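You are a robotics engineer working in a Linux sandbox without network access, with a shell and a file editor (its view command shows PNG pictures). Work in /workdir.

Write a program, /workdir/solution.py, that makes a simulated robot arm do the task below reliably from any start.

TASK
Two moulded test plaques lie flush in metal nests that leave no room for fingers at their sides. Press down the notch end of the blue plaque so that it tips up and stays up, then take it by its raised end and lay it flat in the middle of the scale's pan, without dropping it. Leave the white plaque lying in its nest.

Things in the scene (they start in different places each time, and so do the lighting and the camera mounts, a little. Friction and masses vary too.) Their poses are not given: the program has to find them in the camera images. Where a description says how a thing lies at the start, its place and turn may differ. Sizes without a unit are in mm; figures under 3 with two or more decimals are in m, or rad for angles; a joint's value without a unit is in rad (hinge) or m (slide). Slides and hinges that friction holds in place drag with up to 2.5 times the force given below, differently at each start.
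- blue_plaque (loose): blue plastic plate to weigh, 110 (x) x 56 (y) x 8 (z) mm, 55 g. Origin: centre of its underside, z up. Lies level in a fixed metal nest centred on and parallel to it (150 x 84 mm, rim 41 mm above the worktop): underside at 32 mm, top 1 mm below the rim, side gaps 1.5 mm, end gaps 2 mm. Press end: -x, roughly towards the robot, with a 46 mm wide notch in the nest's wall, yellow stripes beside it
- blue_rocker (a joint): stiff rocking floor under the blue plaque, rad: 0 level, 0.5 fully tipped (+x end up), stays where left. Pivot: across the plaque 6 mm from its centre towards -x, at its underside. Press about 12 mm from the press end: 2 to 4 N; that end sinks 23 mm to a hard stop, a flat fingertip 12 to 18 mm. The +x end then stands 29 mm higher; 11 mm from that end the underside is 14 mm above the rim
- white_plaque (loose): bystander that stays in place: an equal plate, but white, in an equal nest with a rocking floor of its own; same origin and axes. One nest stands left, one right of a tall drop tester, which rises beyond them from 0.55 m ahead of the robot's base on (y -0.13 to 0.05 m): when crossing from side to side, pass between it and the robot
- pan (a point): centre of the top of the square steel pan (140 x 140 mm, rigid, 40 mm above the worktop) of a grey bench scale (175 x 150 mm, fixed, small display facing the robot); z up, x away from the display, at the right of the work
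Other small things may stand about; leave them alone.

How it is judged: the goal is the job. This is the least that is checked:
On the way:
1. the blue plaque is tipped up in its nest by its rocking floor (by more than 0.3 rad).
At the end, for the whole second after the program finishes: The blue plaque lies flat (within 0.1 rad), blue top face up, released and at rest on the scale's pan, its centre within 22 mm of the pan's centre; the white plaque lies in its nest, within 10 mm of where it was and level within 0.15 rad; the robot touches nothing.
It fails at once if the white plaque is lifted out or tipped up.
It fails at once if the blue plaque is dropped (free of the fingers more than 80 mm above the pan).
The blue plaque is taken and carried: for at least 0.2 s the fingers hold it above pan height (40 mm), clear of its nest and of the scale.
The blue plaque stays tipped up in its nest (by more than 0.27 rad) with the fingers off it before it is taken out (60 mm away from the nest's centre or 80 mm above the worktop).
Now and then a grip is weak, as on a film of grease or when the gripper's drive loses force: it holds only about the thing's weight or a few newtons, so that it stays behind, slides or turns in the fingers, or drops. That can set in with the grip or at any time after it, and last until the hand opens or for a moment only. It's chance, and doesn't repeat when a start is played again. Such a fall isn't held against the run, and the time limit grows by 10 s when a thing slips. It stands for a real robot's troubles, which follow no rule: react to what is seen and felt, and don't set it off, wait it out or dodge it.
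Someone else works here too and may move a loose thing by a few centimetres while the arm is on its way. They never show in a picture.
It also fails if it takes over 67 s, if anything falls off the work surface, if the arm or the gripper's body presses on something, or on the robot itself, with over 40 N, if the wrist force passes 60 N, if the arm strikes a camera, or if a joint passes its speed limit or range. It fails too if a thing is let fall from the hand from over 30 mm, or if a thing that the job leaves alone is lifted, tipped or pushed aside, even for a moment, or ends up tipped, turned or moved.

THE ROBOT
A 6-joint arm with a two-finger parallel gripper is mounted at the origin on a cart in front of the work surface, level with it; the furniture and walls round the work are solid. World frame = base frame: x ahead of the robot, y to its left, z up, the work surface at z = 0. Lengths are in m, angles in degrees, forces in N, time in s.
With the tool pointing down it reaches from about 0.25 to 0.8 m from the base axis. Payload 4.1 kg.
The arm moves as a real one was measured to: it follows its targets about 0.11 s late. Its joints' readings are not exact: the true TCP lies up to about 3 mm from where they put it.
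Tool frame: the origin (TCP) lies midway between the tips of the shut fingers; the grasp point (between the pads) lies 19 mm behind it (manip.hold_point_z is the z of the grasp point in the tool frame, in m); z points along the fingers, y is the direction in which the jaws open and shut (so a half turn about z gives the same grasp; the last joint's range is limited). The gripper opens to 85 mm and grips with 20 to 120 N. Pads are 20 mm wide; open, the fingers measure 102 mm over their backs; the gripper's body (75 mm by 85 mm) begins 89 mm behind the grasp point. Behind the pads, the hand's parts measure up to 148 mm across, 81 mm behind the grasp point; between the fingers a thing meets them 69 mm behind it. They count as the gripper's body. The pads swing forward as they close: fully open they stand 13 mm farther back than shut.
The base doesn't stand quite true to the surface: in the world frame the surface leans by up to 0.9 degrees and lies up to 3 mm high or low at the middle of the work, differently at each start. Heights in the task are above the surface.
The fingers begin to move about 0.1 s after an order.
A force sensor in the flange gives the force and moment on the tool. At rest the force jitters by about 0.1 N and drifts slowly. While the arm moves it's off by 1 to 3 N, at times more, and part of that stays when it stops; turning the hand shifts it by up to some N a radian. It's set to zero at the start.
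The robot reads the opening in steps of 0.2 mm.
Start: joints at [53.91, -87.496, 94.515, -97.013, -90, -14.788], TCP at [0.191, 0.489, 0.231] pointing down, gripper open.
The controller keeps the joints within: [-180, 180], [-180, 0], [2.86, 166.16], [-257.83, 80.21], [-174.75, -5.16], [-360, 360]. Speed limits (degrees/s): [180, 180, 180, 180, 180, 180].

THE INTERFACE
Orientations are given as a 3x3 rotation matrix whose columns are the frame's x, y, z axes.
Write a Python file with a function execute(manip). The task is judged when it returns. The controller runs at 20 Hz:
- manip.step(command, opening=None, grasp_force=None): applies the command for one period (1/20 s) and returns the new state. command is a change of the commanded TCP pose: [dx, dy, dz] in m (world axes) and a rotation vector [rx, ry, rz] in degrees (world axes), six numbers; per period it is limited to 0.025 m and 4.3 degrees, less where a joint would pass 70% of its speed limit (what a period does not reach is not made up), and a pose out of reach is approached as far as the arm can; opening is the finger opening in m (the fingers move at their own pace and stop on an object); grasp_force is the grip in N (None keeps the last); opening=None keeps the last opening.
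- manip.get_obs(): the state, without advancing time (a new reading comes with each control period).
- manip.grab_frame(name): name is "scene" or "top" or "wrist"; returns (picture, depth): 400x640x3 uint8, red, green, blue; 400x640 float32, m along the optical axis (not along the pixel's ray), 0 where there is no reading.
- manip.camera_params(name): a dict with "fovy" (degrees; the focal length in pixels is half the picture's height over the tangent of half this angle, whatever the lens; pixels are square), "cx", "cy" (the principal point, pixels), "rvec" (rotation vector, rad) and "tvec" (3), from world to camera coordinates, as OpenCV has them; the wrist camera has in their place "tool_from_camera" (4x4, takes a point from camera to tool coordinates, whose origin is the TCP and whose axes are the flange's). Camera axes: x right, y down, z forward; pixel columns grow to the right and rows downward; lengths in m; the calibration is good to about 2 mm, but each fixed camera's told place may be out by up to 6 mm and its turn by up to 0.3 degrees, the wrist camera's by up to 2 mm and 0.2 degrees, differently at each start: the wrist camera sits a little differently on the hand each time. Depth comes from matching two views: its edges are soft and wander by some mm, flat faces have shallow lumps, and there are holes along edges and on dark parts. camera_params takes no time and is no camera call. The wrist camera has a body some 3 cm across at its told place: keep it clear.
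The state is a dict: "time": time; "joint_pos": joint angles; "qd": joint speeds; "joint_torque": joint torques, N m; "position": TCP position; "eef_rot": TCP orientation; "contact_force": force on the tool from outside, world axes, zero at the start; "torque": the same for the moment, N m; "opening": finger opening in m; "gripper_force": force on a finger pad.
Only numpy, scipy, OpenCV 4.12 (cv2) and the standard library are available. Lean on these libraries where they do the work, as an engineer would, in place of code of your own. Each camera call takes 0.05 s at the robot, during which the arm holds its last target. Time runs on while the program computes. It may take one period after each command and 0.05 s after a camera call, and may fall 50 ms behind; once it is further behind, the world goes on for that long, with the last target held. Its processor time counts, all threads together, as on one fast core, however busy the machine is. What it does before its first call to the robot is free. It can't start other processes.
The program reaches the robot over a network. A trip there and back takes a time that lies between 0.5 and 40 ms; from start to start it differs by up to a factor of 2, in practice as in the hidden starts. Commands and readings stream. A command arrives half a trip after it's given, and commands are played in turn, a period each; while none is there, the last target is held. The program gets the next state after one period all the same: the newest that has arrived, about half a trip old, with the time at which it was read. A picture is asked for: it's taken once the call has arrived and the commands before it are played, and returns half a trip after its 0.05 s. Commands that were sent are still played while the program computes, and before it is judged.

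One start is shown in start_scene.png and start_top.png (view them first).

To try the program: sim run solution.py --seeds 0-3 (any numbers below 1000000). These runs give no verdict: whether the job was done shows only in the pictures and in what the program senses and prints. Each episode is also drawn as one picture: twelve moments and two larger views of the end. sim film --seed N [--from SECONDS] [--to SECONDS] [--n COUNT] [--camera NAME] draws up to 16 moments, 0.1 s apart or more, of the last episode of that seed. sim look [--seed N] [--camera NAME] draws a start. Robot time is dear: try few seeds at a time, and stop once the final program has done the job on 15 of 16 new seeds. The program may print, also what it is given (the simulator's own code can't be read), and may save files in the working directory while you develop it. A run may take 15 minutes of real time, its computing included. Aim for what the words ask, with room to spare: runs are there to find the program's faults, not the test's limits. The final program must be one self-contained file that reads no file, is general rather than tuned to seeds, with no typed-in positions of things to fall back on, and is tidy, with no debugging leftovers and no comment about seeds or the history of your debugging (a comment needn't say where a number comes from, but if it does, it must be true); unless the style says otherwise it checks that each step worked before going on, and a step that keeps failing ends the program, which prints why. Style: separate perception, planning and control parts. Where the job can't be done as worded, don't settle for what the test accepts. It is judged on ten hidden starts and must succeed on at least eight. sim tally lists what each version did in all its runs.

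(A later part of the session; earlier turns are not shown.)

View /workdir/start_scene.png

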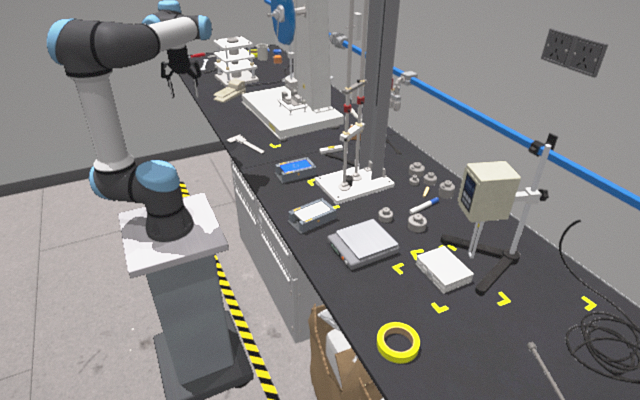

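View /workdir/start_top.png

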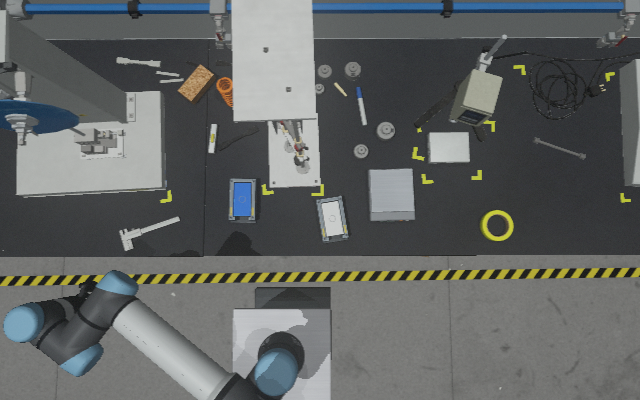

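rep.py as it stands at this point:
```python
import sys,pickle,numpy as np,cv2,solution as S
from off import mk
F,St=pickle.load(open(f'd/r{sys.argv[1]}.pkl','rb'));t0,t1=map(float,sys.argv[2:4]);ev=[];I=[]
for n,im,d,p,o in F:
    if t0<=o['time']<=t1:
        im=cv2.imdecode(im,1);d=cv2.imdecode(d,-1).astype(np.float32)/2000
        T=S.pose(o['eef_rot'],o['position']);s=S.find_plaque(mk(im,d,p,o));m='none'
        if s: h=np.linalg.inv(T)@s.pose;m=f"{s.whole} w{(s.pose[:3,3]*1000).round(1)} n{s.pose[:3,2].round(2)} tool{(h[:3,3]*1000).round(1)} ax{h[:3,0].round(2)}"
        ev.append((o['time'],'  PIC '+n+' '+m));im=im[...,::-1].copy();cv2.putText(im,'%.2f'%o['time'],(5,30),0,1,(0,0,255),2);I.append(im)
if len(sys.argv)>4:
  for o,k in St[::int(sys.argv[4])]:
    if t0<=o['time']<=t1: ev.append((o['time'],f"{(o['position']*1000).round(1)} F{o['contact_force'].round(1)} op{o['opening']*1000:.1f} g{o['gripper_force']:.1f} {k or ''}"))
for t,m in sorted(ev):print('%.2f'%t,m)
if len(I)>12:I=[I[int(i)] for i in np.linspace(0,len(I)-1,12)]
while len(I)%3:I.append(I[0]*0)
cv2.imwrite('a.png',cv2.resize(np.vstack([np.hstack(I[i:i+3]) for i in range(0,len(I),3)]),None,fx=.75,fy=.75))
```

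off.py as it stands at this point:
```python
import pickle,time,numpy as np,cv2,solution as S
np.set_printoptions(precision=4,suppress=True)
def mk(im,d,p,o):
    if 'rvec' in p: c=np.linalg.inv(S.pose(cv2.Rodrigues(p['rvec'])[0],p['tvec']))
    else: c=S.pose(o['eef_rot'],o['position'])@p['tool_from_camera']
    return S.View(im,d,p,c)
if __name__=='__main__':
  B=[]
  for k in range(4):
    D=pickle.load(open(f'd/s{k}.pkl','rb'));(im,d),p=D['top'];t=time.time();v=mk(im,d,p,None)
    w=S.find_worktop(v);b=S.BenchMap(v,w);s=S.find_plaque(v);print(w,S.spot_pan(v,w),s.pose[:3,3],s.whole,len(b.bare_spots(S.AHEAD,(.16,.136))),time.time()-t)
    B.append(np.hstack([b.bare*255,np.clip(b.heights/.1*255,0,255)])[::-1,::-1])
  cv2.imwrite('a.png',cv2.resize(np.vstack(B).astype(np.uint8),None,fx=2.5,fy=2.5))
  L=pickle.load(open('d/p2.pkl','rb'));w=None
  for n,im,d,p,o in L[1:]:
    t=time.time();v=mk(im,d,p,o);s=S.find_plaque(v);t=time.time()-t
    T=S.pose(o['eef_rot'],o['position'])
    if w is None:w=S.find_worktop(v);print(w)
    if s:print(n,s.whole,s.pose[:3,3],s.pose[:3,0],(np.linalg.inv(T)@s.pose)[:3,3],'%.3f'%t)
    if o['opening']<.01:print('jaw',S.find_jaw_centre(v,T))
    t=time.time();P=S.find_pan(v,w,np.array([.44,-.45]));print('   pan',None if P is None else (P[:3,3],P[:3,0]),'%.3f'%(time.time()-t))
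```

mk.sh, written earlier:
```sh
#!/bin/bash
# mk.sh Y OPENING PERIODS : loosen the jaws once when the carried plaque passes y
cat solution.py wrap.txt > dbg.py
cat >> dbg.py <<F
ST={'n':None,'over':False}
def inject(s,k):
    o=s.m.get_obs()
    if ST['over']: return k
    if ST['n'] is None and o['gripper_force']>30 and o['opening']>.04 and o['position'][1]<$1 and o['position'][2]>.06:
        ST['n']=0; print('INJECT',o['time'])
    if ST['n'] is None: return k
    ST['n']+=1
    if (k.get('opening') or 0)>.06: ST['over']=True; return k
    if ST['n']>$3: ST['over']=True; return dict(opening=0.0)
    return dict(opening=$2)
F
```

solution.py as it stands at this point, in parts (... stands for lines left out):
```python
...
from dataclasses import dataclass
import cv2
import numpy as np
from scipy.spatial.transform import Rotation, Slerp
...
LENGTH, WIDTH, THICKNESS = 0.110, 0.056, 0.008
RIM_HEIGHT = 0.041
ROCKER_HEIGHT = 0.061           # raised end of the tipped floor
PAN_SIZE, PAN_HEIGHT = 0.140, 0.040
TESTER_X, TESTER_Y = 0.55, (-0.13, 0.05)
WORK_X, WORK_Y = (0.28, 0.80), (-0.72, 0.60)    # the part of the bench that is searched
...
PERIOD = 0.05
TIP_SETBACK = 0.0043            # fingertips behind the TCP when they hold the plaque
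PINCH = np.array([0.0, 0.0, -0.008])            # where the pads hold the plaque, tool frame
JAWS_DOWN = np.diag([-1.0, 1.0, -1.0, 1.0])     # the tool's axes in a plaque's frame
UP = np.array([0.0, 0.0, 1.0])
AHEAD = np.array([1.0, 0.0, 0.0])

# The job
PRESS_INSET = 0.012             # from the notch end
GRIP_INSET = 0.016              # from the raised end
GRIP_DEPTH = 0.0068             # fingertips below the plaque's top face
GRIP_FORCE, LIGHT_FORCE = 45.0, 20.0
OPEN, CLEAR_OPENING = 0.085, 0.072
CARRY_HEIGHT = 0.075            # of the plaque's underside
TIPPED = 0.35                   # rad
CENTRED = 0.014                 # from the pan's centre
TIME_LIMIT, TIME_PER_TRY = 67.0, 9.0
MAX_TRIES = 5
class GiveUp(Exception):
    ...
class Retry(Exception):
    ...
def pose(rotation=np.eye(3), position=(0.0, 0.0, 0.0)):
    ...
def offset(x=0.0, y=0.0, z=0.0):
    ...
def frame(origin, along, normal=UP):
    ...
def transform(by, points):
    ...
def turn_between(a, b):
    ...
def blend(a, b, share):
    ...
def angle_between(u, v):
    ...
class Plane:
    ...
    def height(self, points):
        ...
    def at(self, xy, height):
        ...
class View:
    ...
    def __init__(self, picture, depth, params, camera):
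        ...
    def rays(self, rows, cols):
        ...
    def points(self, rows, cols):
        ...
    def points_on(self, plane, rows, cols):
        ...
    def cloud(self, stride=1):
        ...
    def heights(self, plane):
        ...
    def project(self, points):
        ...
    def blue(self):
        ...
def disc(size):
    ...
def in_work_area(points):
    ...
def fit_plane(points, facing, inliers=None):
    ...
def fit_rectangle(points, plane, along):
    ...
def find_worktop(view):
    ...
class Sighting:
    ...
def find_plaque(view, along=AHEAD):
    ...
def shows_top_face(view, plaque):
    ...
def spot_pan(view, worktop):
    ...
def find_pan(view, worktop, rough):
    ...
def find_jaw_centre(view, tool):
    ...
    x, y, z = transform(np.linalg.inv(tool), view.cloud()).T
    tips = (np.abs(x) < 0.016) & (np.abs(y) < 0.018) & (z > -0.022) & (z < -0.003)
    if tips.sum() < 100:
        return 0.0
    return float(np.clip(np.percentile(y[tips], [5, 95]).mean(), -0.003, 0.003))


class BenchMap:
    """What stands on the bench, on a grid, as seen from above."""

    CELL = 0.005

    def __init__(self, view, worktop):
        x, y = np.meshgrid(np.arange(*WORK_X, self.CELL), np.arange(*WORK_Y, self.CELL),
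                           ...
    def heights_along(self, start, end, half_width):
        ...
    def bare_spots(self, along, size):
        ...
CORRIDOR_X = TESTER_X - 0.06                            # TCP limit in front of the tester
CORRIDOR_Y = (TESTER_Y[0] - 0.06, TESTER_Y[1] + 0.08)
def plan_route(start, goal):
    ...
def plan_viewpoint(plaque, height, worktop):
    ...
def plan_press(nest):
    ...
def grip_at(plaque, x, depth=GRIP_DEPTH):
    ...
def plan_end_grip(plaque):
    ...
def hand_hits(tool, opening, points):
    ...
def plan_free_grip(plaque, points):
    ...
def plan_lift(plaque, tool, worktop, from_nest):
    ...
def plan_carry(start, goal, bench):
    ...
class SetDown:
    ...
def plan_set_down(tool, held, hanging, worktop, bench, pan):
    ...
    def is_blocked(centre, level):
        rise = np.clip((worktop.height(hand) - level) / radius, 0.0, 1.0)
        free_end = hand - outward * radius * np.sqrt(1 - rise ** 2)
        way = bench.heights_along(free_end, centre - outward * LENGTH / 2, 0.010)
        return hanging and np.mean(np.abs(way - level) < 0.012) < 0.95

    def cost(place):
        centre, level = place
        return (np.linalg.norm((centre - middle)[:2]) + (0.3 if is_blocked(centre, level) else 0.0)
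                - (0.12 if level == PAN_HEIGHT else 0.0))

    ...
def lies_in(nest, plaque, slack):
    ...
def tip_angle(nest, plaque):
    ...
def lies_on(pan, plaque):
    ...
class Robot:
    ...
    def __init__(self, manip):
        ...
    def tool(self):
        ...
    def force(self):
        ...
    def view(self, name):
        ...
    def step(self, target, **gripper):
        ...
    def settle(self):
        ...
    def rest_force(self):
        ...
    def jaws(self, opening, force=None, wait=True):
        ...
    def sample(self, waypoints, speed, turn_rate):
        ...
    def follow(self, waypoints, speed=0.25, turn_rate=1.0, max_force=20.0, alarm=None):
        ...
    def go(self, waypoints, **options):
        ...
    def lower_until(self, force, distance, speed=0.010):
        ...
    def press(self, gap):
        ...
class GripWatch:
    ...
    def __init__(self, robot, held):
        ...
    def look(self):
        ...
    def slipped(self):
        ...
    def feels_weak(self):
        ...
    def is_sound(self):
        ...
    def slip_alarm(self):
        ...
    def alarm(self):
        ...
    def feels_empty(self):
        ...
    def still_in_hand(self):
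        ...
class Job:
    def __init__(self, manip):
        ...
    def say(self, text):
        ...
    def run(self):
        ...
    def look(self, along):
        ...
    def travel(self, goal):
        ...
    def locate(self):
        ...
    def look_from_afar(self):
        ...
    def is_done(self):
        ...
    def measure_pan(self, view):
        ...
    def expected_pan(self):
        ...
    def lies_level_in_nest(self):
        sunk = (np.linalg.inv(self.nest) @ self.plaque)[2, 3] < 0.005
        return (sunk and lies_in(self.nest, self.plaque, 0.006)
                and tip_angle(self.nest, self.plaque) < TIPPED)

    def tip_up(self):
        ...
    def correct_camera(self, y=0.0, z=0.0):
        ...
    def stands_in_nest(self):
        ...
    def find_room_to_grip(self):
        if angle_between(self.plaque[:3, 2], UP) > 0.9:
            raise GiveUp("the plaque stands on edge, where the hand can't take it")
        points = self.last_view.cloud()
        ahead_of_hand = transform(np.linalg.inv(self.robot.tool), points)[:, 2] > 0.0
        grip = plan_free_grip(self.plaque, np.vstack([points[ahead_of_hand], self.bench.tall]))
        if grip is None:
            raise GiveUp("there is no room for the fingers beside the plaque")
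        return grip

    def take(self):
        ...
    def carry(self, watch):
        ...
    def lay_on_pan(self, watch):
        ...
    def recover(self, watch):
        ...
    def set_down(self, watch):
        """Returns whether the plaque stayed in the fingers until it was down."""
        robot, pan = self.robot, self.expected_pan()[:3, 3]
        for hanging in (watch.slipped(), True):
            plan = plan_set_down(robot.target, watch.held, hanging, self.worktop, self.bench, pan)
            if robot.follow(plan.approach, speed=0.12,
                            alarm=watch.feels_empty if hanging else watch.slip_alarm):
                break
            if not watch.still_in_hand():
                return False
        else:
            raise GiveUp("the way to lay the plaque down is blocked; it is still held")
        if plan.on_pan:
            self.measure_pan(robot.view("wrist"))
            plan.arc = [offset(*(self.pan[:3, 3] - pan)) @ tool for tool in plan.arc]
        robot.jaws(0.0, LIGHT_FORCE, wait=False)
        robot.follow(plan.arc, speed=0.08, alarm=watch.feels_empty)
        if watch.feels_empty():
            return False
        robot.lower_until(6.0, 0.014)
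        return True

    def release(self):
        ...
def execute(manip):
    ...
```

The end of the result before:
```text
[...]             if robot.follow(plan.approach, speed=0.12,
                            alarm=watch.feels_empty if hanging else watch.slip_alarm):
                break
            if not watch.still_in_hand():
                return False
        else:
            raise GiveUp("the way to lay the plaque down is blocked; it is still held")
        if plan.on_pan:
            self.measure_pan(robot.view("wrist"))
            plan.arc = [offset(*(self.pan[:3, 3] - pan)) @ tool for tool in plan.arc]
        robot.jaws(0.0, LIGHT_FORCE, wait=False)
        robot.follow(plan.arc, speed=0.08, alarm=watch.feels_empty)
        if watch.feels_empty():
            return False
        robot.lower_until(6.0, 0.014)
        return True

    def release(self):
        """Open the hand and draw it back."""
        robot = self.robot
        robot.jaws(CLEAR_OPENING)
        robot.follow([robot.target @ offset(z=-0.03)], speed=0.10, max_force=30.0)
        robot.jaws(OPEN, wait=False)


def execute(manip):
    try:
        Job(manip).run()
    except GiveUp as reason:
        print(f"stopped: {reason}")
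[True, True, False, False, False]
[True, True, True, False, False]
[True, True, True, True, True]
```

```bash
cd /workdir; sed -i 's/lies_in(self.nest, self.plaque, 0.006)/lies_in(self.nest, self.plaque, 0.010)/' solution.py; ./mk.sh 0.08 0.05590 9; sim run dbg.py --seeds 1; python3 rep.py 78744 14 22 5;  ./mk.sh -0.29 0.05590 9; sim run dbg.py --seeds 3; python3 rep.py 63479 17 27 5
```

```text
seed 1: ran (37.68 s, 0.44 s of it while the program computed)
  peaks (forces smoothed over 0.04 s; joint_speed as a share of its limit): {'wrist_N': 24.99, 'joint_speed': 0.48}
  printed:
      9.3 s: the plaque stands tipped up by 0.50 rad
     13.1 s: the plaque is in the hand
    INJECT 14.925
     15.5 s: the grip has given way: laying the plaque down
     20.0 s: the plaque has been laid down
     28.1 s: the plaque is in the hand
     36.1 s: done: the plaque lies flat on the pan, 2 mm from its centre
    fix [0.  0.7 0.6] nest [0.468 0.295 0.042] pan [ 0.501 -0.481  0.042] rough [ 0.491 -0.471]
    d/r78744.pkl
seed 1 drawn, picture: /workdir/pics/film_24_1.png
1 run
14.12   PIC wrist True w[458.2 184.2  84.8] n[-0.01 -0.    1.  ] tool[ 40.   -0.7 -10.7] ax[-1. -0. -0.]
14.22 [496.6 176.3  74.6] F[-0.6 14.  -0.2] op52.3 g47.9 
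14.37   PIC wrist True w[453.2 149.   84.8] n[-0.01 -0.    1.  ] tool[ 40.   -0.4 -10.7] ax[-1. -0. -0.]
14.52 [490.8 133.2  74.6] F[-1.6 14.5 -0.5] op52.3 g47.9 
14.62   PIC wrist True w[450.2 112.2  84.8] n[-0.01 -0.    1.  ] tool[ 40.   -0.4 -10.7] ax[-1. -0. -0.]
14.82 [490.1  88.9  74.5] F[-0.4 13.4 -0.2] op52.3 g47.9 
14.88   PIC wrist True w[449.9  77.5  84.8] n[-0.01  0.    1.  ] tool[ 40.2  -0.5 -10.6] ax[-1.   -0.01 -0.01]
15.12 [490.1  44.4  74.5] F[-1.  11.  -0.1] op55.8 g1.3 {'opening': 0.0559}
15.38 [490.   35.4  74.5] F[-0.7 13.2 -0.6] op55.8 g1.2 {'opening': 0.0559}
15.43   PIC wrist True w[466.1  32.9  51.9] n[-0.77 -0.04  0.63] tool[24.2 -1.1 22.4] ax[-0.64 -0.   -0.77]
15.48   PIC wrist True w[466.   32.9  51.9] n[-0.78 -0.04  0.63] tool[24.2 -1.1 22.4] ax[-0.64 -0.   -0.77]
15.53   PIC wrist True w[466.1  32.9  51.9] n[-0.77 -0.04  0.63] tool[24.2 -1.2 22.4] ax[-0.64 -0.   -0.77]
15.78 [484.6  35.2  74.6] F[ 0.4 13.1  0.1] op51.9 g50.2 
16.03 [458.2  34.9  74.8] F[-1.1 12.5  0.8] op51.9 g50.2 
16.28 [439.2  34.6  75. ] F[-0.5 13.3  0.4] op51.9 g50.1 
16.53 [438.1  34.6  75. ] F[-0.5 13.1  0.5] op51.9 g50.1 
16.78 [446.   35.   69.4] F[-2.1 12.6  3.1] op52.1 g50.0 
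17.03 [460.   35.8  56. ] F[-1.6 12.8  4.7] op51.9 g49.7 
17.28 [471.6  36.4  40.2] F[-1.7 12.4  5.1] op52.1 g50.2 
17.53 [479.9  36.9  22.4] F[-1.7 13.5  5.5] op52.1 g50.9 
17.78 [483.9  37.1   7. ] F[-0.7 14.   5.3] op52.1 g51.2 
18.03 [484.3  37.2   5.3] F[-2.5 13.3  5.9] op52.1 g51.2 
18.28 [484.4  37.2   4.3] F[-1.2 13.5  6.1] op52.1 g51.2 
18.53 [484.7  37.2   2. ] F[ 0.2 13.2  6.5] op52.1 g51.2 
18.78 [484.8  37.1  -0.3] F[-7.3 14.2 24.2] op52.1 g52.8 
19.03 [484.9  37.1  -0.2] F[-0.9 12.2  0.4] op65.5 g0.0 
19.28 [484.8  37.1  -0.3] F[-0.8 12.4  0. ] op71.9 g0.0 
19.53 [484.6  37.1   8.1] F[-0.6 12.3 -1.2] op71.9 g0.0 
19.78 [485.   37.1  27.6] F[-0.5 12.1  0.5] op71.9 g0.0 
20.03 [484.8  37.1  29.7] F[-0.7 12.6 -0.4] op71.9 g0.0 {'opening': 0.085, 'grasp_force': None}
20.28 [484.4  37.2  42.3] F[-1.2 13.4 -2.1] op85.1 g0.0 
20.53 [478.8  36.5 100.9] F[ 1.5 13.4  1.3] op85.1 g0.0 
20.78 [447.8  35.  130.7] F[-1.2 12.3  0.6] op85.1 g0.0 
21.03   PIC wrist True w[442.2  33.3  11.1] n[0.01 0.   1.  ] tool[  3.4  -1.5 120.8] ax[-1.   -0.01  0.01]
21.08 [445.5  34.9 131.9] F[-0.5 12.9 -0.4] op85.1 g0.0 
21.33 [442.   34.5 120.4] F[-0.5 13.2  0.7] op85.1 g0.0 
21.58 [431.3  33.5  87.3] F[-0.7 12.7  0.1] op85.1 g0.0 
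21.83 [421.   32.6  56.1] F[-0.8 13.2  0.2] op85.1 g0.0 
seed 3: ran (54.43 s, 0.76 s of it while the program computed)
  peaks (forces smoothed over 0.04 s; joint_speed as a share of its limit): {'wrist_N': 16.01, 'joint_speed': 0.46}
  printed:
      9.2 s: the plaque stands tipped up by 0.50 rad
     13.1 s: the plaque is in the hand
    INJECT 17.2417
     17.8 s: the grip has given way: laying the plaque down
     23.9 s: the plaque has been laid down
     31.3 s: the grip gave way as the plaque was lifted
     38.9 s: the grip gave way as the plaque was lifted
     46.7 s: the plaque is in the hand
     52.7 s: done: the plaque lies flat on the pan, 1 mm from its centre
    fix [ 0.  -0.6  0.6] nest [0.481 0.248 0.041] pan [ 0.581 -0.421  0.04 ] rough [ 0.579 -0.426]
    d/r63479.pkl
seed 3 drawn, picture: /workdir/pics/film_25_3.png
1 run
17.04 [ 530.9 -265.3   74.9] F[-4.   0.2 -0.7] op52.3 g47.9 
17.14   PIC wrist True w[ 499.  -278.9   84.7] n[-0.03 -0.    1.  ] tool[ 39.8   0.2 -10.7] ax[-1.  0. -0.]
17.34 [ 552.1 -304.1   74.9] F[-4.3 -0.4 -1.4] op52.3 g47.9 {'opening': 0.0559}
17.39   PIC wrist True w[ 516.  -310.4   84.7] n[-0.02 -0.    1.  ] tool[ 39.8   0.4 -10.7] ax[-1.  0. -0.]
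17.64 [ 564.3 -327.1   74.7] F[-3.6 -0.7 -0.9] op55.8 g2.2 {'opening': 0.0559}
17.75   PIC wrist True w[ 530.4 -326.2   62.1] n[-0.53  0.06  0.84] tool[34.4  0.5 11.9] ax[-0.86  0.   -0.52]
17.80   PIC wrist True w[ 530.4 -326.3   62.1] n[-0.53  0.06  0.84] tool[34.4  0.4 11.9] ax[-0.86  0.   -0.52]
17.85   PIC wrist True w[ 530.7 -326.2   62.3] n[-0.53  0.06  0.84] tool[34.1  0.5 11.7] ax[-0.86 -0.   -0.52]
18.05 [ 563.2 -329.4   74.8] F[-3.9 -0.2 -0.8] op51.7 g49.6 
18.30 [ 549.9 -349.7   74.4] F[-2.7  0.4 -1.3] op51.7 g49.0 
18.55 [ 533.7 -374.4   74. ] F[-2.7 -0.  -1.5] op51.7 g49.1 
18.80 [ 517.4 -399.2   73.5] F[-3.2 -0.5 -1.4] op51.7 g49.1 
19.05 [ 501.1 -423.9   73.1] F[-3.3 -0.3 -1.2] op51.7 g49.1 
19.30 [ 484.9 -448.7   72.6] F[-2.9 -0.4 -1.3] op51.7 g49.1 
19.55 [ 468.6 -473.4   72.2] F[-2.3 -0.6 -1.4] op51.7 g49.1 
19.80 [ 452.4 -498.2   71.7] F[-2.8 -0.9 -1. ] op51.7 g49.1 
20.05 [ 436.1 -522.9   71.3] F[-3.7 -0.7 -1.3] op51.7 g49.1 
20.30 [ 419.9 -547.7   70.9] F[-4.1  0.3 -1.9] op51.7 g49.1 
20.55 [ 404.9 -570.3   70.4] F[-3.5 -1.7 -0.7] op51.7 g49.1 
20.80 [ 402.  -574.8   70.3] F[-3.8 -0.6 -0.9] op51.7 g49.1 {'opening': 0.0, 'grasp_force': 20.0}
21.05 [ 404.2 -575.    68. ] F[-4.4 -0.9 -1. ] op51.7 g49.1 
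21.30 [ 418.  -575.1   56.9] F[-3.6 -1.  -0.7] op51.7 g49.1 
21.55 [ 430.8 -575.4   42.6] F[-5.1 -0.8  1.4] op51.7 g49.4 
21.80 [ 440.7 -575.8   26.4] F[-4.5 -1.   3.6] op51.7 g50.3 
22.05 [ 447.4 -575.8    8.4] F[-4.   0.3  4.2] op51.7 g51.5 
22.30 [ 449.3 -575.8   -0.9] F[-5.   0.2  5.8] op51.7 g51.7 
22.55 [ 449.4 -575.9   -1. ] F[-4.9  0.4  6.3] op51.7 g51.7 
22.80 [ 449.7 -576.2   -1.3] F[-4.1  0.9  7.6] op51.7 g51.8 {'opening': 0.072, 'grasp_force': None}
23.05 [ 449.6 -576.    -1.5] F[-3.2 -0.9 -0.2] op71.9 g0.0 
23.30 [ 449.6 -576.    -0.9] F[-2.6 -0.9 -1. ] op71.9 g0.0 
23.55 [ 449.6 -576.    15.9] F[-3.2 -1.  -0.2] op71.9 g0.0 
23.80 [ 449.7 -576.1   28.3] F[-3.9 -0.7 -0.5] op71.9 g0.0 
24.05 [ 449.5 -575.8   30.2] F[-2.9 -0.9 -1.5] op84.5 g0.0 
24.30 [ 449.6 -576.1   74.9] F[-3.6 -0.7 -1. ] op85.1 g0.0 
24.55 [ 420.5 -575.8  120.1] F[-4.6 -0.6  0.4] op85.1 g0.0 
24.80 [ 410.7 -575.5  126.8] F[-3.6 -1.2 -0.9] op85.1 g0.0 {'opening': 0.085, 'grasp_force': None}
24.86   PIC wrist True w[ 409.5 -576.     5.8] n[-0.02 -0.    1.  ] tool[  1.1  -0.5 121. ] ax[-1.   -0.01 -0.02]
25.11 [ 407.5 -575.5  120.8] F[-2.8 -0.2  0.4] op85.1 g0.0 
25.36 [ 391.9 -575.5   91.5] F[-2.6 -1.2 -0.1] op85.1 g0.0 
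25.61 [ 375.  -575.5   59.6] F[-3.8 -1.  -0.4] op85.1 g0.0 
25.86 [ 366.6 -575.4   43.9] F[-2.9 -1.4 -0.4] op85.1 g0.0 
26.01   PIC wrist True w[ 407.9 -576.3    6.1] n[-0.02  0.    1.  ] tool[-40.8   0.3  38.4] ax[-1.    0.01  0.  ]
26.21 [ 367.4 -575.4   43.6] F[-3.9 -1.  -0.5] op85.1 g0.0 
26.46 [ 390.1 -576.4   44.2] F[-3.2 -0.6 -0.6] op85.1 g0.0 
26.71 [ 406.7 -576.9   44.6] F[-3.4 -1.  -0.5] op85.1 g0.0 
26.81   PIC wrist True w[ 408.5 -575.8    6. ] n[-0.02 -0.    1.  ] tool[-0.7  1.3 38.6] ax[-1. -0.  0.]
```

```bash
cd /workdir; python3 rep.py 63479 27.8 30.4 2; echo; python3 rep.py 63479 35.5 38 2;  echo; python3 rep.py 63479 43.5 47 4
```

```text
27.82 [ 390.4 -576.3   39.6] F[-3.6 -1.6  0.7] op72.1 g0.0 
27.92 [ 390.5 -576.3   31.5] F[-3.3 -0.6 -0.4] op72.1 g0.0 
28.02 [ 390.6 -576.2   22.3] F[-3.6 -1.2 -1.1] op72.1 g0.0 
28.12 [ 390.6 -576.1   16.3] F[-3.6 -1.4 -1. ] op72.1 g0.0 
28.22 [ 390.6 -576.1   14.4] F[-3.5 -1.  -0.2] op72.1 g0.0 
28.32 [ 390.7 -576.1   14.2] F[-3.3 -1.2 -0.4] op72.1 g0.0 
28.42 [ 390.7 -576.2   14. ] F[-3.2 -1.   0.1] op72.1 g0.0 
28.52 [ 390.8 -576.2   12.5] F[-3.3 -0.6  0.2] op72.1 g0.0 
28.62 [ 390.8 -576.2    9.6] F[-3.4 -0.8 -0.6] op72.1 g0.0 
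28.72 [ 390.9 -576.2    6. ] F[-3.9 -0.7 -0.5] op72.1 g0.0 
28.82 [ 390.9 -576.2    2.4] F[-3.8 -0.4 -0.5] op72.1 g0.0 
28.92 [ 391.  -576.2   -1.2] F[-3.8 -1.1 -0.9] op72.1 g0.0 
29.02 [ 391.  -576.1   -4.2] F[-3.2 -1.1 -0.3] op72.1 g0.0 
29.12 [ 391.  -576.1   -5.5] F[-3.5 -1.  -0.4] op72.1 g0.0 
29.22 [ 391.1 -576.2   -5.8] F[-3.6 -0.7 -0.2] op72.1 g0.0 {'opening': 0.0, 'grasp_force': 45.0}
29.32 [ 391.1 -576.2   -5.8] F[-3.9 -0.5 -0.4] op66.1 g0.0 
29.42 [ 391.2 -576.6   -5.2] F[-3.8 -0.2  9.4] op52.3 g47.5 
29.52 [ 391.3 -576.6   -5. ] F[-3.8 -0.2  7.3] op52.3 g47.4 
29.57   PIC wrist True w[ 408.3 -576.6    6. ] n[-0.02  0.    1.  ] tool[-17.2   0.3 -10.6] ax[-1.  0.  0.]
29.67 [ 391.2 -576.5   -5.2] F[-3.  -0.7 -0.9] op54.8 g16.5 
29.77 [ 391.1 -576.2   -5.2] F[-3.3 -0.6 -0.5] op55.6 g4.0 
29.82   PIC wrist True w[ 408.  -576.2    6.1] n[-0.02  0.    1.  ] tool[-17.1   0.3 -10.8] ax[-1. -0.  0.]
29.92 [ 391.1 -576.2   -5. ] F[-3.3 -0.6 -0. ] op55.6 g3.5 
30.02 [ 391.1 -576.2   -5.2] F[-3.3 -0.6  0.7] op55.8 g3.3 
30.12 [ 391.1 -576.2   -5.5] F[-3.2 -0.8  0.7] op55.8 g3.4 
30.22 [ 391.1 -576.2   -5.7] F[-3.6 -0.9  0.5] op55.8 g3.4 {'opening': 0.072, 'grasp_force': None}
30.32 [ 391.1 -576.2   -5.8] F[-3.5 -1.1  0.4] op61.6 g0.0 

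35.55 [ 408.6 -576.5   25.2] F[-3.8 -0.5  0.1] op72.1 g0.0 
35.65 [ 408.7 -576.5   18.4] F[-3.6 -1.3 -0.3] op72.1 g0.0 
35.75 [ 408.7 -576.4   15.1] F[-3.  -1.7 -0.5] op72.1 g0.0 
35.85 [ 408.8 -576.5   14.5] F[-3.3 -0.9 -0.2] op72.1 g0.0 
35.95 [ 408.8 -576.5   14.4] F[-3.3 -1.   0.1] op72.1 g0.0 
36.05 [ 408.9 -576.6   13.8] F[-3.3 -1.1 -0.2] op72.1 g0.0 
36.15 [ 408.9 -576.6   11.5] F[-4.2 -0.9 -0.2] op72.1 g0.0 
36.25 [ 409.  -576.5    8.1] F[-3.9 -0.5 -0. ] op72.1 g0.0 
36.35 [ 409.  -576.5    4.5] F[-3.7 -0.6  0.1] op72.1 g0.0 
36.45 [ 409.1 -576.5    0.8] F[-3.8 -1.2  0. ] op72.1 g0.0 
36.55 [ 409.1 -576.5   -2.6] F[-3.3 -1.2 -0.7] op72.1 g0.0 
36.65 [ 409.2 -576.5   -4.8] F[-3.8 -1.1 -0.1] op72.1 g0.0 
36.75 [ 409.2 -576.5   -5.4] F[-3.5 -1.2 -0.2] op72.1 g0.0 
36.85 [ 409.2 -576.5   -5.5] F[-3.6 -1.1 -0.2] op72.1 g0.0 
36.95 [ 409.2 -576.5   -5.5] F[-3.5 -1.1 -0.5] op58.5 g0.0 
37.05 [ 409.4 -577.    -4.7] F[-3.7 -0.6  7.1] op52.3 g47.6 
37.16   PIC wrist True w[ 408.7 -576.6    5.8] n[-0.02  0.    1.  ] tool[  0.5   0.3 -10.6] ax[-1.  0.  0.]
37.21 [ 409.4 -576.9   -4.8] F[-3.2 -0.9 -0.7] op53.6 g31.9 
37.31 [ 409.2 -576.5   -5.1] F[-3.3 -1.  -0. ] op55.8 g2.9 
37.41   PIC wrist True w[ 408.4 -576.2    6.1] n[-0.02  0.    1.  ] tool[  0.6   0.3 -10.8] ax[-1. -0.  0.]
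37.46 [ 409.2 -576.6   -4.7] F[-3.4 -1.3  0.1] op55.8 g1.8 
37.56 [ 409.2 -576.6   -4.8] F[-3.2 -1.   0.3] op55.8 g1.8 
37.66 [ 409.2 -576.6   -5.1] F[-3.3 -1.4  0.1] op55.8 g2.1 
37.76 [ 409.2 -576.6   -5.4] F[-3.4 -1.4 -0.2] op55.8 g2.2 
37.86 [ 409.2 -576.6   -5.5] F[-3.7 -1.6 -0.1] op55.8 g2.2 
37.96 [ 409.2 -576.5   -5.5] F[-3.7 -1.3 -0.3] op69.2 g0.0 

43.52 [ 396.9 -576.8   13.5] F[-4.  -0.8  0.4] op72.1 g0.0 
43.72 [ 397.  -576.7    7.9] F[-4.2 -0.7 -0.1] op72.1 g0.0 
43.92 [ 397.1 -576.7    0.6] F[-3.6 -0.5 -0.1] op72.1 g0.0 
44.12 [ 397.2 -576.7   -5. ] F[-3.7 -0.8 -0.5] op72.1 g0.0 
44.32 [ 397.3 -576.7   -5.7] F[-3.7 -0.8 -0.1] op72.1 g0.0 
44.52 [ 397.5 -577.2   -4.9] F[-4.5 -0.5  7.2] op52.3 g47.5 
44.62   PIC wrist True w[ 408.5 -577.     5.9] n[-0.02  0.    1.  ] tool[-11.2   0.4 -10.6] ax[-1.  0. -0.]
44.77 [ 397.4 -577.    -4.8] F[-3.5 -1.4  0.1] op52.3 g46.9 
44.88   PIC wrist True w[ 408.4 -576.4    7.8] n[-0.02  0.    1.  ] tool[-11.3   0.6 -10.6] ax[-1.  0.  0.]
45.02 [ 397.3 -576.9    1.7] F[-4.1 -0.5 -1.6] op52.3 g47.1 
45.12   PIC wrist True w[ 408.5 -577.    17.9] n[-0.02  0.    1.  ] tool[-11.3   0.3 -10.5] ax[-1.  0.  0.]
45.27 [ 397.4 -577.    13.3] F[-3.4 -0.6 -2.2] op52.3 g47.1 
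45.38   PIC wrist True w[ 408.6 -577.    29.6] n[-0.02  0.    1.  ] tool[-11.3   0.4 -10.6] ax[-1.  0.  0.]
45.52 [ 397.4 -577.    24.9] F[-3.9 -0.9 -1.5] op52.3 g47.1 
45.62   PIC wrist True w[ 408.5 -577.1   41.2] n[-0.02  0.    1.  ] tool[-11.3   0.2 -10.6] ax[-1.  0.  0.]
45.77 [ 397.4 -577.    36.5] F[-3.6 -1.3 -1.7] op52.3 g47.1 
45.88   PIC wrist True w[ 408.5 -577.1   53.2] n[-0.02  0.    1.  ] tool[-11.3   0.2 -10.6] ax[-1.  0.  0.]
46.03 [ 397.4 -577.    48.1] F[-3.9 -1.4 -1.8] op52.3 g47.1 
46.13   PIC wrist True w[ 408.5 -577.1   64.4] n[-0.02 -0.    1.  ] tool[-11.3   0.2 -10.5] ax[-1.  0.  0.]
46.28 [ 397.4 -577.    59.7] F[-3.6 -0.9 -1.6] op52.3 g47.1 
46.38   PIC wrist True w[ 408.6 -577.1   75.6] n[-0.02 -0.    1.  ] tool[-11.3   0.2 -10.6] ax[-1.  0.  0.]
46.53 [ 397.5 -577.1   68.6] F[-3.4 -1.  -1.5] op52.3 g47.1 
46.69   PIC wrist True w[ 408.5 -577.1   80.4] n[-0.02 -0.    1.  ] tool[-11.3   0.2 -10.5] ax[-1.  0.  0.]
46.79   PIC wrist True w[ 408.7 -577.    80.3] n[-0.02 -0.    1.  ] tool[-11.3   0.2 -10.5] ax[-1.  0.  0.]
46.84 [ 397.8 -576.8   69.6] F[-3.8 -1.6 -1.6] op52.3 g47.1
```

```bash
cd /workdir; python3 - <<'E'
s=open('solution.py').read()
def rep(a,b):
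    global s
    assert s.count(a)==1,a
    s=s.replace(a,b)
rep('''class BenchMap:''','''def find_surroundings(view, tool):
    """What the wrist camera sees, without the hand and the smeared depth round its outline."""
    beyond_tips = view.heights(Plane(tool[:3, 3], tool[:3, 2]))
    hand = ((beyond_tips < 0) & (view.depth > 0)).astype(np.uint8)
    return view.points(*np.nonzero((cv2.dilate(hand, disc(11)) == 0) & (view.depth > 0)))


class BenchMap:''')
rep('''        points = self.last_view.cloud()
        ahead_of_hand = transform(np.linalg.inv(self.robot.tool), points)[:, 2] > 0.0
        grip = plan_free_grip(self.plaque, np.vstack([points[ahead_of_hand], self.bench.tall]))
''','''        points = find_surroundings(self.last_view, self.robot.tool)
        grip = plan_free_grip(self.plaque, np.vstack([points, self.bench.tall]))
''')
rep("        robot.jaws(0.0, LIGHT_FORCE, wait=False)\n","")
rep("GRIP_FORCE, LIGHT_FORCE = 45.0, 20.0","GRIP_FORCE = 45.0")
rep('''        way = bench.heights_along(free_end, centre - outward * LENGTH / 2, 0.010)
        return hanging and np.mean(np.abs(way - level) < 0.012) < 0.95
''','''        end_way = bench.heights_along(free_end, centre - outward * LENGTH / 2, 0.010)
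        body_way = bench.heights_along((free_end + hand) / 2, centre, 0.010)
        return hanging and (np.mean(np.abs(end_way - level) > 0.012) > 0.05
                            or np.mean(body_way > level + 0.025) > 0.05)
''')
rep("(0.3 if is_blocked(centre, level) else 0.0)\n","(0.2 if is_blocked(centre, level) else 0.0)\n")
rep("- (0.12 if level","- (0.15 if level")
open('solution.py','w').write(s)
E
python3 - <<'E'
import pickle,cv2,numpy as np,solution as S,time
from off import mk
for r,t0 in ((63479,24),(78744,20),(16020,16),(47101,16)):
    F,_=pickle.load(open(f'/workdir/d/r{r}.pkl','rb'));out=[]
    for n,im,d,p,o in F:
        if n!='wrist' or o['gripper_force']>1 or o['opening']<.07 or o['time']<t0: continue
        v=mk(cv2.imdecode(im,1),cv2.imdecode(d,-1).astype(np.float32)/2000,p,o);s=S.find_plaque(v);T=S.pose(o['eef_rot'],o['position'])
        if s and s.whole:
            t=time.time();g=S.plan_free_grip(s.pose,S.find_surroundings(v,T));out.append((g and (round((np.linalg.inv(s.pose)@g[0])[0,3]*1000),g[1]),round(time.time()-t,2)))
    print(out)
E
```

```text
[((0, 0.072), 0.08), ((0, 0.072), 0.06), ((0, 0.072), 0.05), ((0, 0.072), 0.05), ((0, 0.072), 0.05), ((0, 0.072), 0.05), ((0, 0.072), 0.04), ((0, 0.072), 0.05), ((0, 0.072), 0.05), ((0, 0.072), 0.05), ((0, 0.072), 0.05), ((0, 0.072), 0.05), ((0, 0.072), 0.04)]
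[((0, 0.072), 0.04), ((0, 0.072), 0.04), ((0, 0.072), 0.05), ((0, 0.072), 0.04), ((0, 0.072), 0.04)]
[((48, 0.065), 0.12)]
[(None, 0.14)]
```

```bash
cd /workdir; awk 'length>100{print FILENAME": "FNR}' solution.py; sim run solution.py --seeds 100-107
```

```text
seed 100: ran (22.02 s, 0.09 s of it while the program computed)
  peaks (forces smoothed over 0.04 s; joint_speed as a share of its limit): {'wrist_N': 15.9, 'joint_speed': 0.45}
  printed:
     10.7 s: the plaque stands tipped up by 0.50 rad
     14.6 s: the plaque is in the hand
     20.7 s: done: the plaque lies flat on the pan, 1 mm from its centre
seed 101: ran (29.86 s, 0.08 s of it while the program computed)
  peaks (forces smoothed over 0.04 s; joint_speed as a share of its limit): {'wrist_N': 12.23, 'joint_speed': 0.53}
  printed:
      9.3 s: the plaque stands tipped up by 0.50 rad
     13.2 s: the grip gave way as the plaque was lifted
     19.5 s: the plaque is in the hand
     28.6 s: done: the plaque lies flat on the pan, 1 mm from its centre
seed 102: ran (20.69 s, 0.08 s of it while the program computed)
  peaks (forces smoothed over 0.04 s; joint_speed as a share of its limit): {'wrist_N': 12.51, 'joint_speed': 0.47}
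  printed:
     10.1 s: the plaque stands tipped up by 0.50 rad
     14.0 s: the plaque is in the hand
     19.4 s: done: the plaque lies flat on the pan, 0 mm from its centre
seed 103: ran (24.53 s, 0.08 s of it while the program computed)
  peaks (forces smoothed over 0.04 s; joint_speed as a share of its limit): {'wrist_N': 14.52, 'joint_speed': 0.45}
  printed:
      9.3 s: the plaque stands tipped up by 0.50 rad
     13.1 s: the plaque is in the hand
     23.2 s: done: the plaque lies flat on the pan, 0 mm from its centre
seed 104: ran (21.19 s, 0.07 s of it while the program computed)
  peaks (forces smoothed over 0.04 s; joint_speed as a share of its limit): {'wrist_N': 10.7, 'joint_speed': 0.46}
  printed:
     10.3 s: the plaque stands tipped up by 0.50 rad
     14.3 s: the plaque is in the hand
     19.9 s: done: the plaque lies flat on the pan, 0 mm from its centre
seed 105: ran (21.12 s, 0.07 s of it while the program computed)
  peaks (forces smoothed over 0.04 s; joint_speed as a share of its limit): {'wrist_N': 10.15, 'joint_speed': 0.47}
  printed:
     10.2 s: the plaque stands tipped up by 0.50 rad
     14.0 s: the plaque is in the hand
     19.8 s: done: the plaque lies flat on the pan, 1 mm from its centre
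seed 106: ran (23.87 s, 0.07 s of it while the program computed)
  peaks (forces smoothed over 0.04 s; joint_speed as a share of its limit): {'wrist_N': 12.88, 'joint_speed': 0.46}
  printed:
      9.2 s: the plaque stands tipped up by 0.50 rad
     13.0 s: the plaque is in the hand
     22.6 s: done: the plaque lies flat on the pan, 1 mm from its centre
seed 107: ran (21.15 s, 0.08 s of it while the program computed)
  peaks (forces smoothed over 0.04 s; joint_speed as a share of its limit): {'wrist_N': 10.3, 'joint_speed': 0.45}
  printed:
     10.4 s: the plaque stands tipped up by 0.50 rad
     14.3 s: the plaque is in the hand
     19.9 s: done: the plaque lies flat on the pan, 1 mm from its centre
seed 100 drawn, picture: /workdir/pics/film_33_100.png
seed 101 drawn, picture: /workdir/pics/film_33_101.png
seed 102 drawn, picture: /workdir/pics/film_33_102.png
seed 103 drawn, picture: /workdir/pics/film_33_103.png
seed 104 drawn, picture: /workdir/pics/film_33_104.png
seed 105 drawn, picture: /workdir/pics/film_33_105.png
seed 106 drawn, picture: /workdir/pics/film_33_106.png
seed 107 drawn, picture: /workdir/pics/film_33_107.png
8 run
```

```bash
cd /workdir; sim run solution.py --seeds 108-115; python3 - <<'E'
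import glob,cv2,numpy as np
I=[]
for s in range(100,116):
    f=glob.glob(f'pics/film_*_{s}.png')[0];im=cv2.imread(f)[675:]
    t=np.hstack([cv2.resize(im[:,:600],(280,210),interpolation=cv2.INTER_AREA),cv2.resize(im[130:340,700:1120],(420,210))]);cv2.putText(t,str(s),(5,200),0,.7,(0,0,255),2);I.append(t)
cv2.imwrite('a.png',np.vstack([np.hstack(I[i:i+2]) for i in range(0,16,2)]))
E
```

View /workdir/a.png

```text
seed 108: ran (21.06 s, 0.09 s of it while the program computed)
  peaks (forces smoothed over 0.04 s; joint_speed as a share of its limit): {'wrist_N': 13.54, 'joint_speed': 0.48}
  printed:
     10.2 s: the plaque stands tipped up by 0.50 rad
     14.1 s: the plaque is in the hand
     19.8 s: done: the plaque lies flat on the pan, 1 mm from its centre
seed 109: ran (24.11 s, 0.07 s of it while the program computed)
  peaks (forces smoothed over 0.04 s; joint_speed as a share of its limit): {'wrist_N': 14.5, 'joint_speed': 0.45}
  printed:
      9.2 s: the plaque stands tipped up by 0.50 rad
     13.0 s: the plaque is in the hand
     22.8 s: done: the plaque lies flat on the pan, 0 mm from its centre
seed 110: ran (36.05 s, 0.09 s of it while the program computed)
  peaks (forces smoothed over 0.04 s; joint_speed as a share of its limit): {'wrist_N': 11.2, 'joint_speed': 0.5}
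  printed:
      8.9 s: the plaque stands tipped up by 0.50 rad
     12.9 s: the grip gave way as the plaque was lifted
     19.1 s: the grip gave way as the plaque was lifted
     25.1 s: the plaque is in the hand
     34.8 s: done: the plaque lies flat on the pan, 1 mm from its centre
seed 111: ran (21.1 s, 0.06 s of it while the program computed)
  peaks (forces smoothed over 0.04 s; joint_speed as a share of its limit): {'wrist_N': 15.29, 'joint_speed': 0.51}
  printed:
     10.0 s: the plaque stands tipped up by 0.50 rad
     13.9 s: the plaque is in the hand
     19.8 s: done: the plaque lies flat on the pan, 0 mm from its centre
seed 112: ran (21.64 s, 0.08 s of it while the program computed)
  peaks (forces smoothed over 0.04 s; joint_speed as a share of its limit): {'wrist_N': 15.03, 'joint_speed': 0.47}
  printed:
     10.3 s: the plaque stands tipped up by 0.50 rad
     14.2 s: the plaque is in the hand
     20.3 s: done: the plaque lies flat on the pan, 1 mm from its centre
seed 113: ran (21.46 s, 0.08 s of it while the program computed)
  peaks (forces smoothed over 0.04 s; joint_speed as a share of its limit): {'wrist_N': 10.85, 'joint_speed': 0.45}
  printed:
     10.3 s: the plaque stands tipped up by 0.50 rad
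     14.2 s: the plaque is in the hand
     20.2 s: done: the plaque lies flat on the pan, 0 mm from its centre
seed 114: ran (23.38 s, 0.07 s of it while the program computed)
  peaks (forces smoothed over 0.04 s; joint_speed as a share of its limit): {'wrist_N': 12.46, 'joint_speed': 0.47}
  printed:
      8.9 s: the plaque stands tipped up by 0.50 rad
     12.8 s: the plaque is in the hand
     22.1 s: done: the plaque lies flat on the pan, 1 mm from its centre
seed 115: ran (22.51 s, 0.07 s of it while the program computed)
  peaks (forces smoothed over 0.04 s; joint_speed as a share of its limit): {'wrist_N': 16.19, 'joint_speed': 0.5}
  printed:
      9.3 s: the plaque stands tipped up by 0.50 rad
     13.2 s: the plaque is in the hand
     21.2 s: done: the plaque lies flat on the pan, 1 mm from its centre
seed 108 drawn, picture: /workdir/pics/film_41_108.png
seed 109 drawn, picture: /workdir/pics/film_41_109.png
seed 110 drawn, picture: /workdir/pics/film_41_110.png
seed 111 drawn, picture: /workdir/pics/film_41_111.png
seed 112 drawn, picture: /workdir/pics/film_41_112.png
seed 113 drawn, picture: /workdir/pics/film_41_113.png
seed 114 drawn, picture: /workdir/pics/film_41_114.png
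seed 115 drawn, picture: /workdir/pics/film_41_115.png
8 run
```

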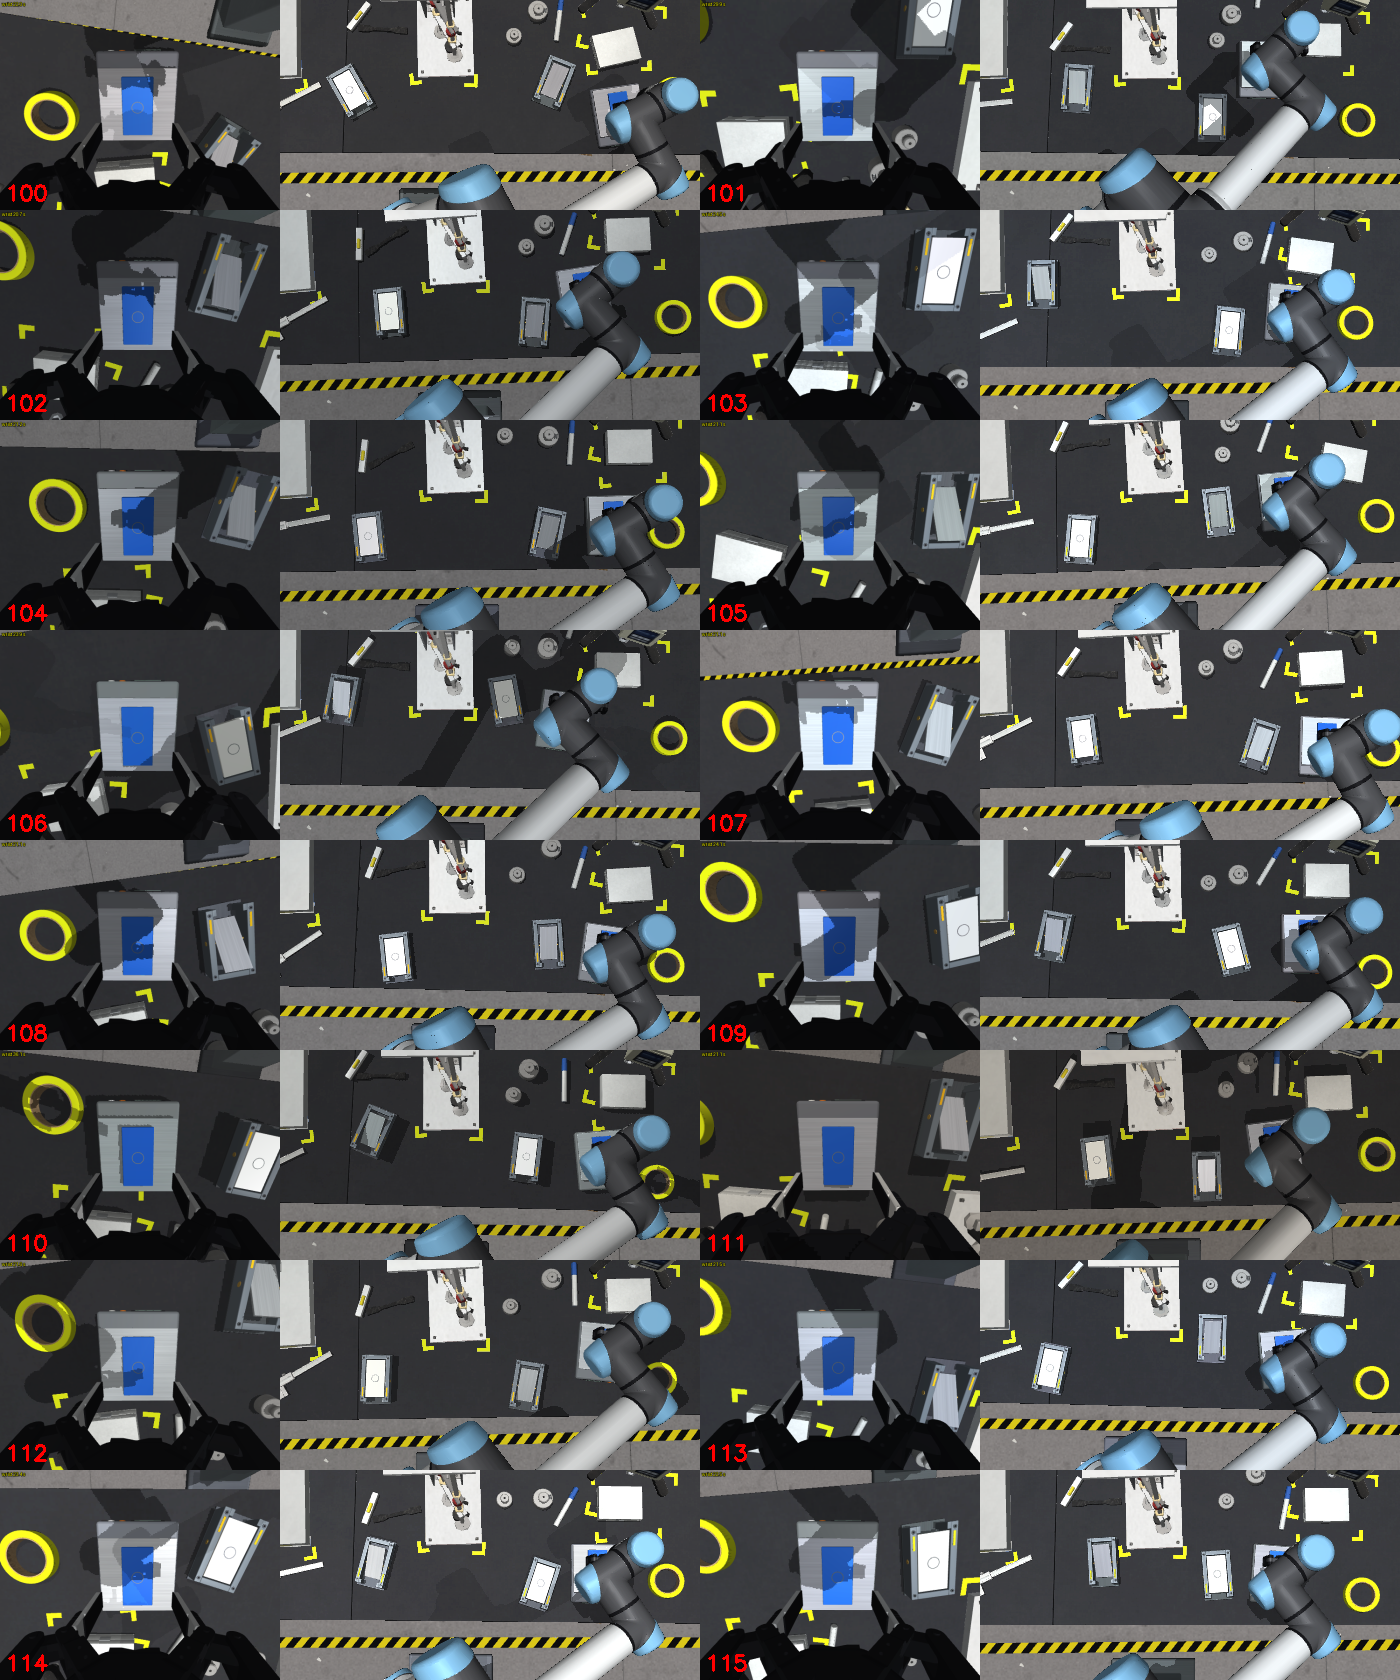

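```bash
cd /workdir; python3 - <<'E'
import pickle,cv2,numpy as np,solution as S
from off import mk
dec=lambda im,d:(cv2.imdecode(im,1),cv2.imdecode(d,-1).astype(np.float32)/2000)
for r,t in ((63479,17.8),(78744,15.48)):
    F,_=pickle.load(open(f'd/r{r}.pkl','rb'))
    n,im,d,p,o=F[0];v=mk(*dec(im,d),p,o);w=S.find_worktop(v);b=S.BenchMap(v,w);pan=w.at(S.spot_pan(v,w),.04)
    n,im,d,p,o=min(F,key=lambda f:abs(f[4]['time']-t));T=S.pose(o['eef_rot'],o['position']);h=np.linalg.inv(T)@S.find_plaque(mk(*dec(im,d),p,o)).pose
    for hang in (True,False):
        P=S.plan_set_down(T,h,hang,w,b,pan);print(r,hang,T[:3,3].round(3),'pan' if P.on_pan else 'worktop',P.approach[0][2,3].round(3),P.arc[-1][:3,3].round(3))
E
sim tally; grep -n -i "seed\|debug\|pickle\|open(" solution.py; rm -rf d dbg.py probe*.py v*.py ring.py rep.py off.py mk.sh wrap.txt a.png b.png __pycache__; ls
```

```text
63479 True [ 0.565 -0.327  0.075] pan 0.16 [ 0.619 -0.427  0.041]
63479 False [ 0.565 -0.327  0.075] pan 0.075 [ 0.619 -0.427  0.041]
78744 True [0.49  0.035 0.074] worktop 0.074 [0.484 0.037 0.004]
78744 False [0.49  0.035 0.074] worktop 0.074 [0.484 0.037 0.004]
versions 1-1: 4 runs
version 2, probe2.py: 1 runs, on seeds 0; peak wrist force 25 N, highest fall 0 mm, largest shift of a thing to be left alone 0 mm
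version 3, dbg.py: 4 runs, on seeds 0-3; peak wrist force 16 N, highest fall 0 mm, largest shift of a thing to be left alone 0 mm
version 4, dbg.py: 1 runs, on seeds 1; peak wrist force 20 N, highest fall 52 mm, largest shift of a thing to be left alone 0 mm
version 5, dbg.py: 1 runs, on seeds 3; peak wrist force 13 N, highest fall 25 mm, largest shift of a thing to be left alone 0 mm
version 6, dbg.py: 1 runs, on seeds 3; peak wrist force 14 N, highest fall 0 mm, largest shift of a thing to be left alone 0 mm
version 7, dbg.py: 1 runs, on seeds 3; peak wrist force 11 N, highest fall 0 mm, largest shift of a thing to be left alone 0 mm
version 8, dbg.py: 8 runs, on seeds 10-17; peak wrist force 17 N, highest fall 0 mm, largest shift of a thing to be left alone 0 mm
version 9, dbg.py: 1 runs, on seeds 0; peak wrist force 15 N, highest fall 13 mm, largest shift of a thing to be left alone 0 mm
version 10, dbg.py: 1 runs, on seeds 2; peak wrist force 16 N, highest fall 20 mm, largest shift of a thing to be left alone 0 mm
version 11, dbg.py: 1 runs, on seeds 1; peak wrist force 25 N, highest fall 0 mm, largest shift of a thing to be left alone 0 mm
version 12, dbg.py: 1 runs, on seeds 3; peak wrist force 16 N, highest fall 0 mm, largest shift of a thing to be left alone 0 mm
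version 13, solution.py as it stands: 16 runs, on seeds 100-115; peak wrist force 16 N, highest fall 0 mm, largest shift of a thing to be left alone 0 mm
pics
solution.py
start_scene.png
start_top.png
```

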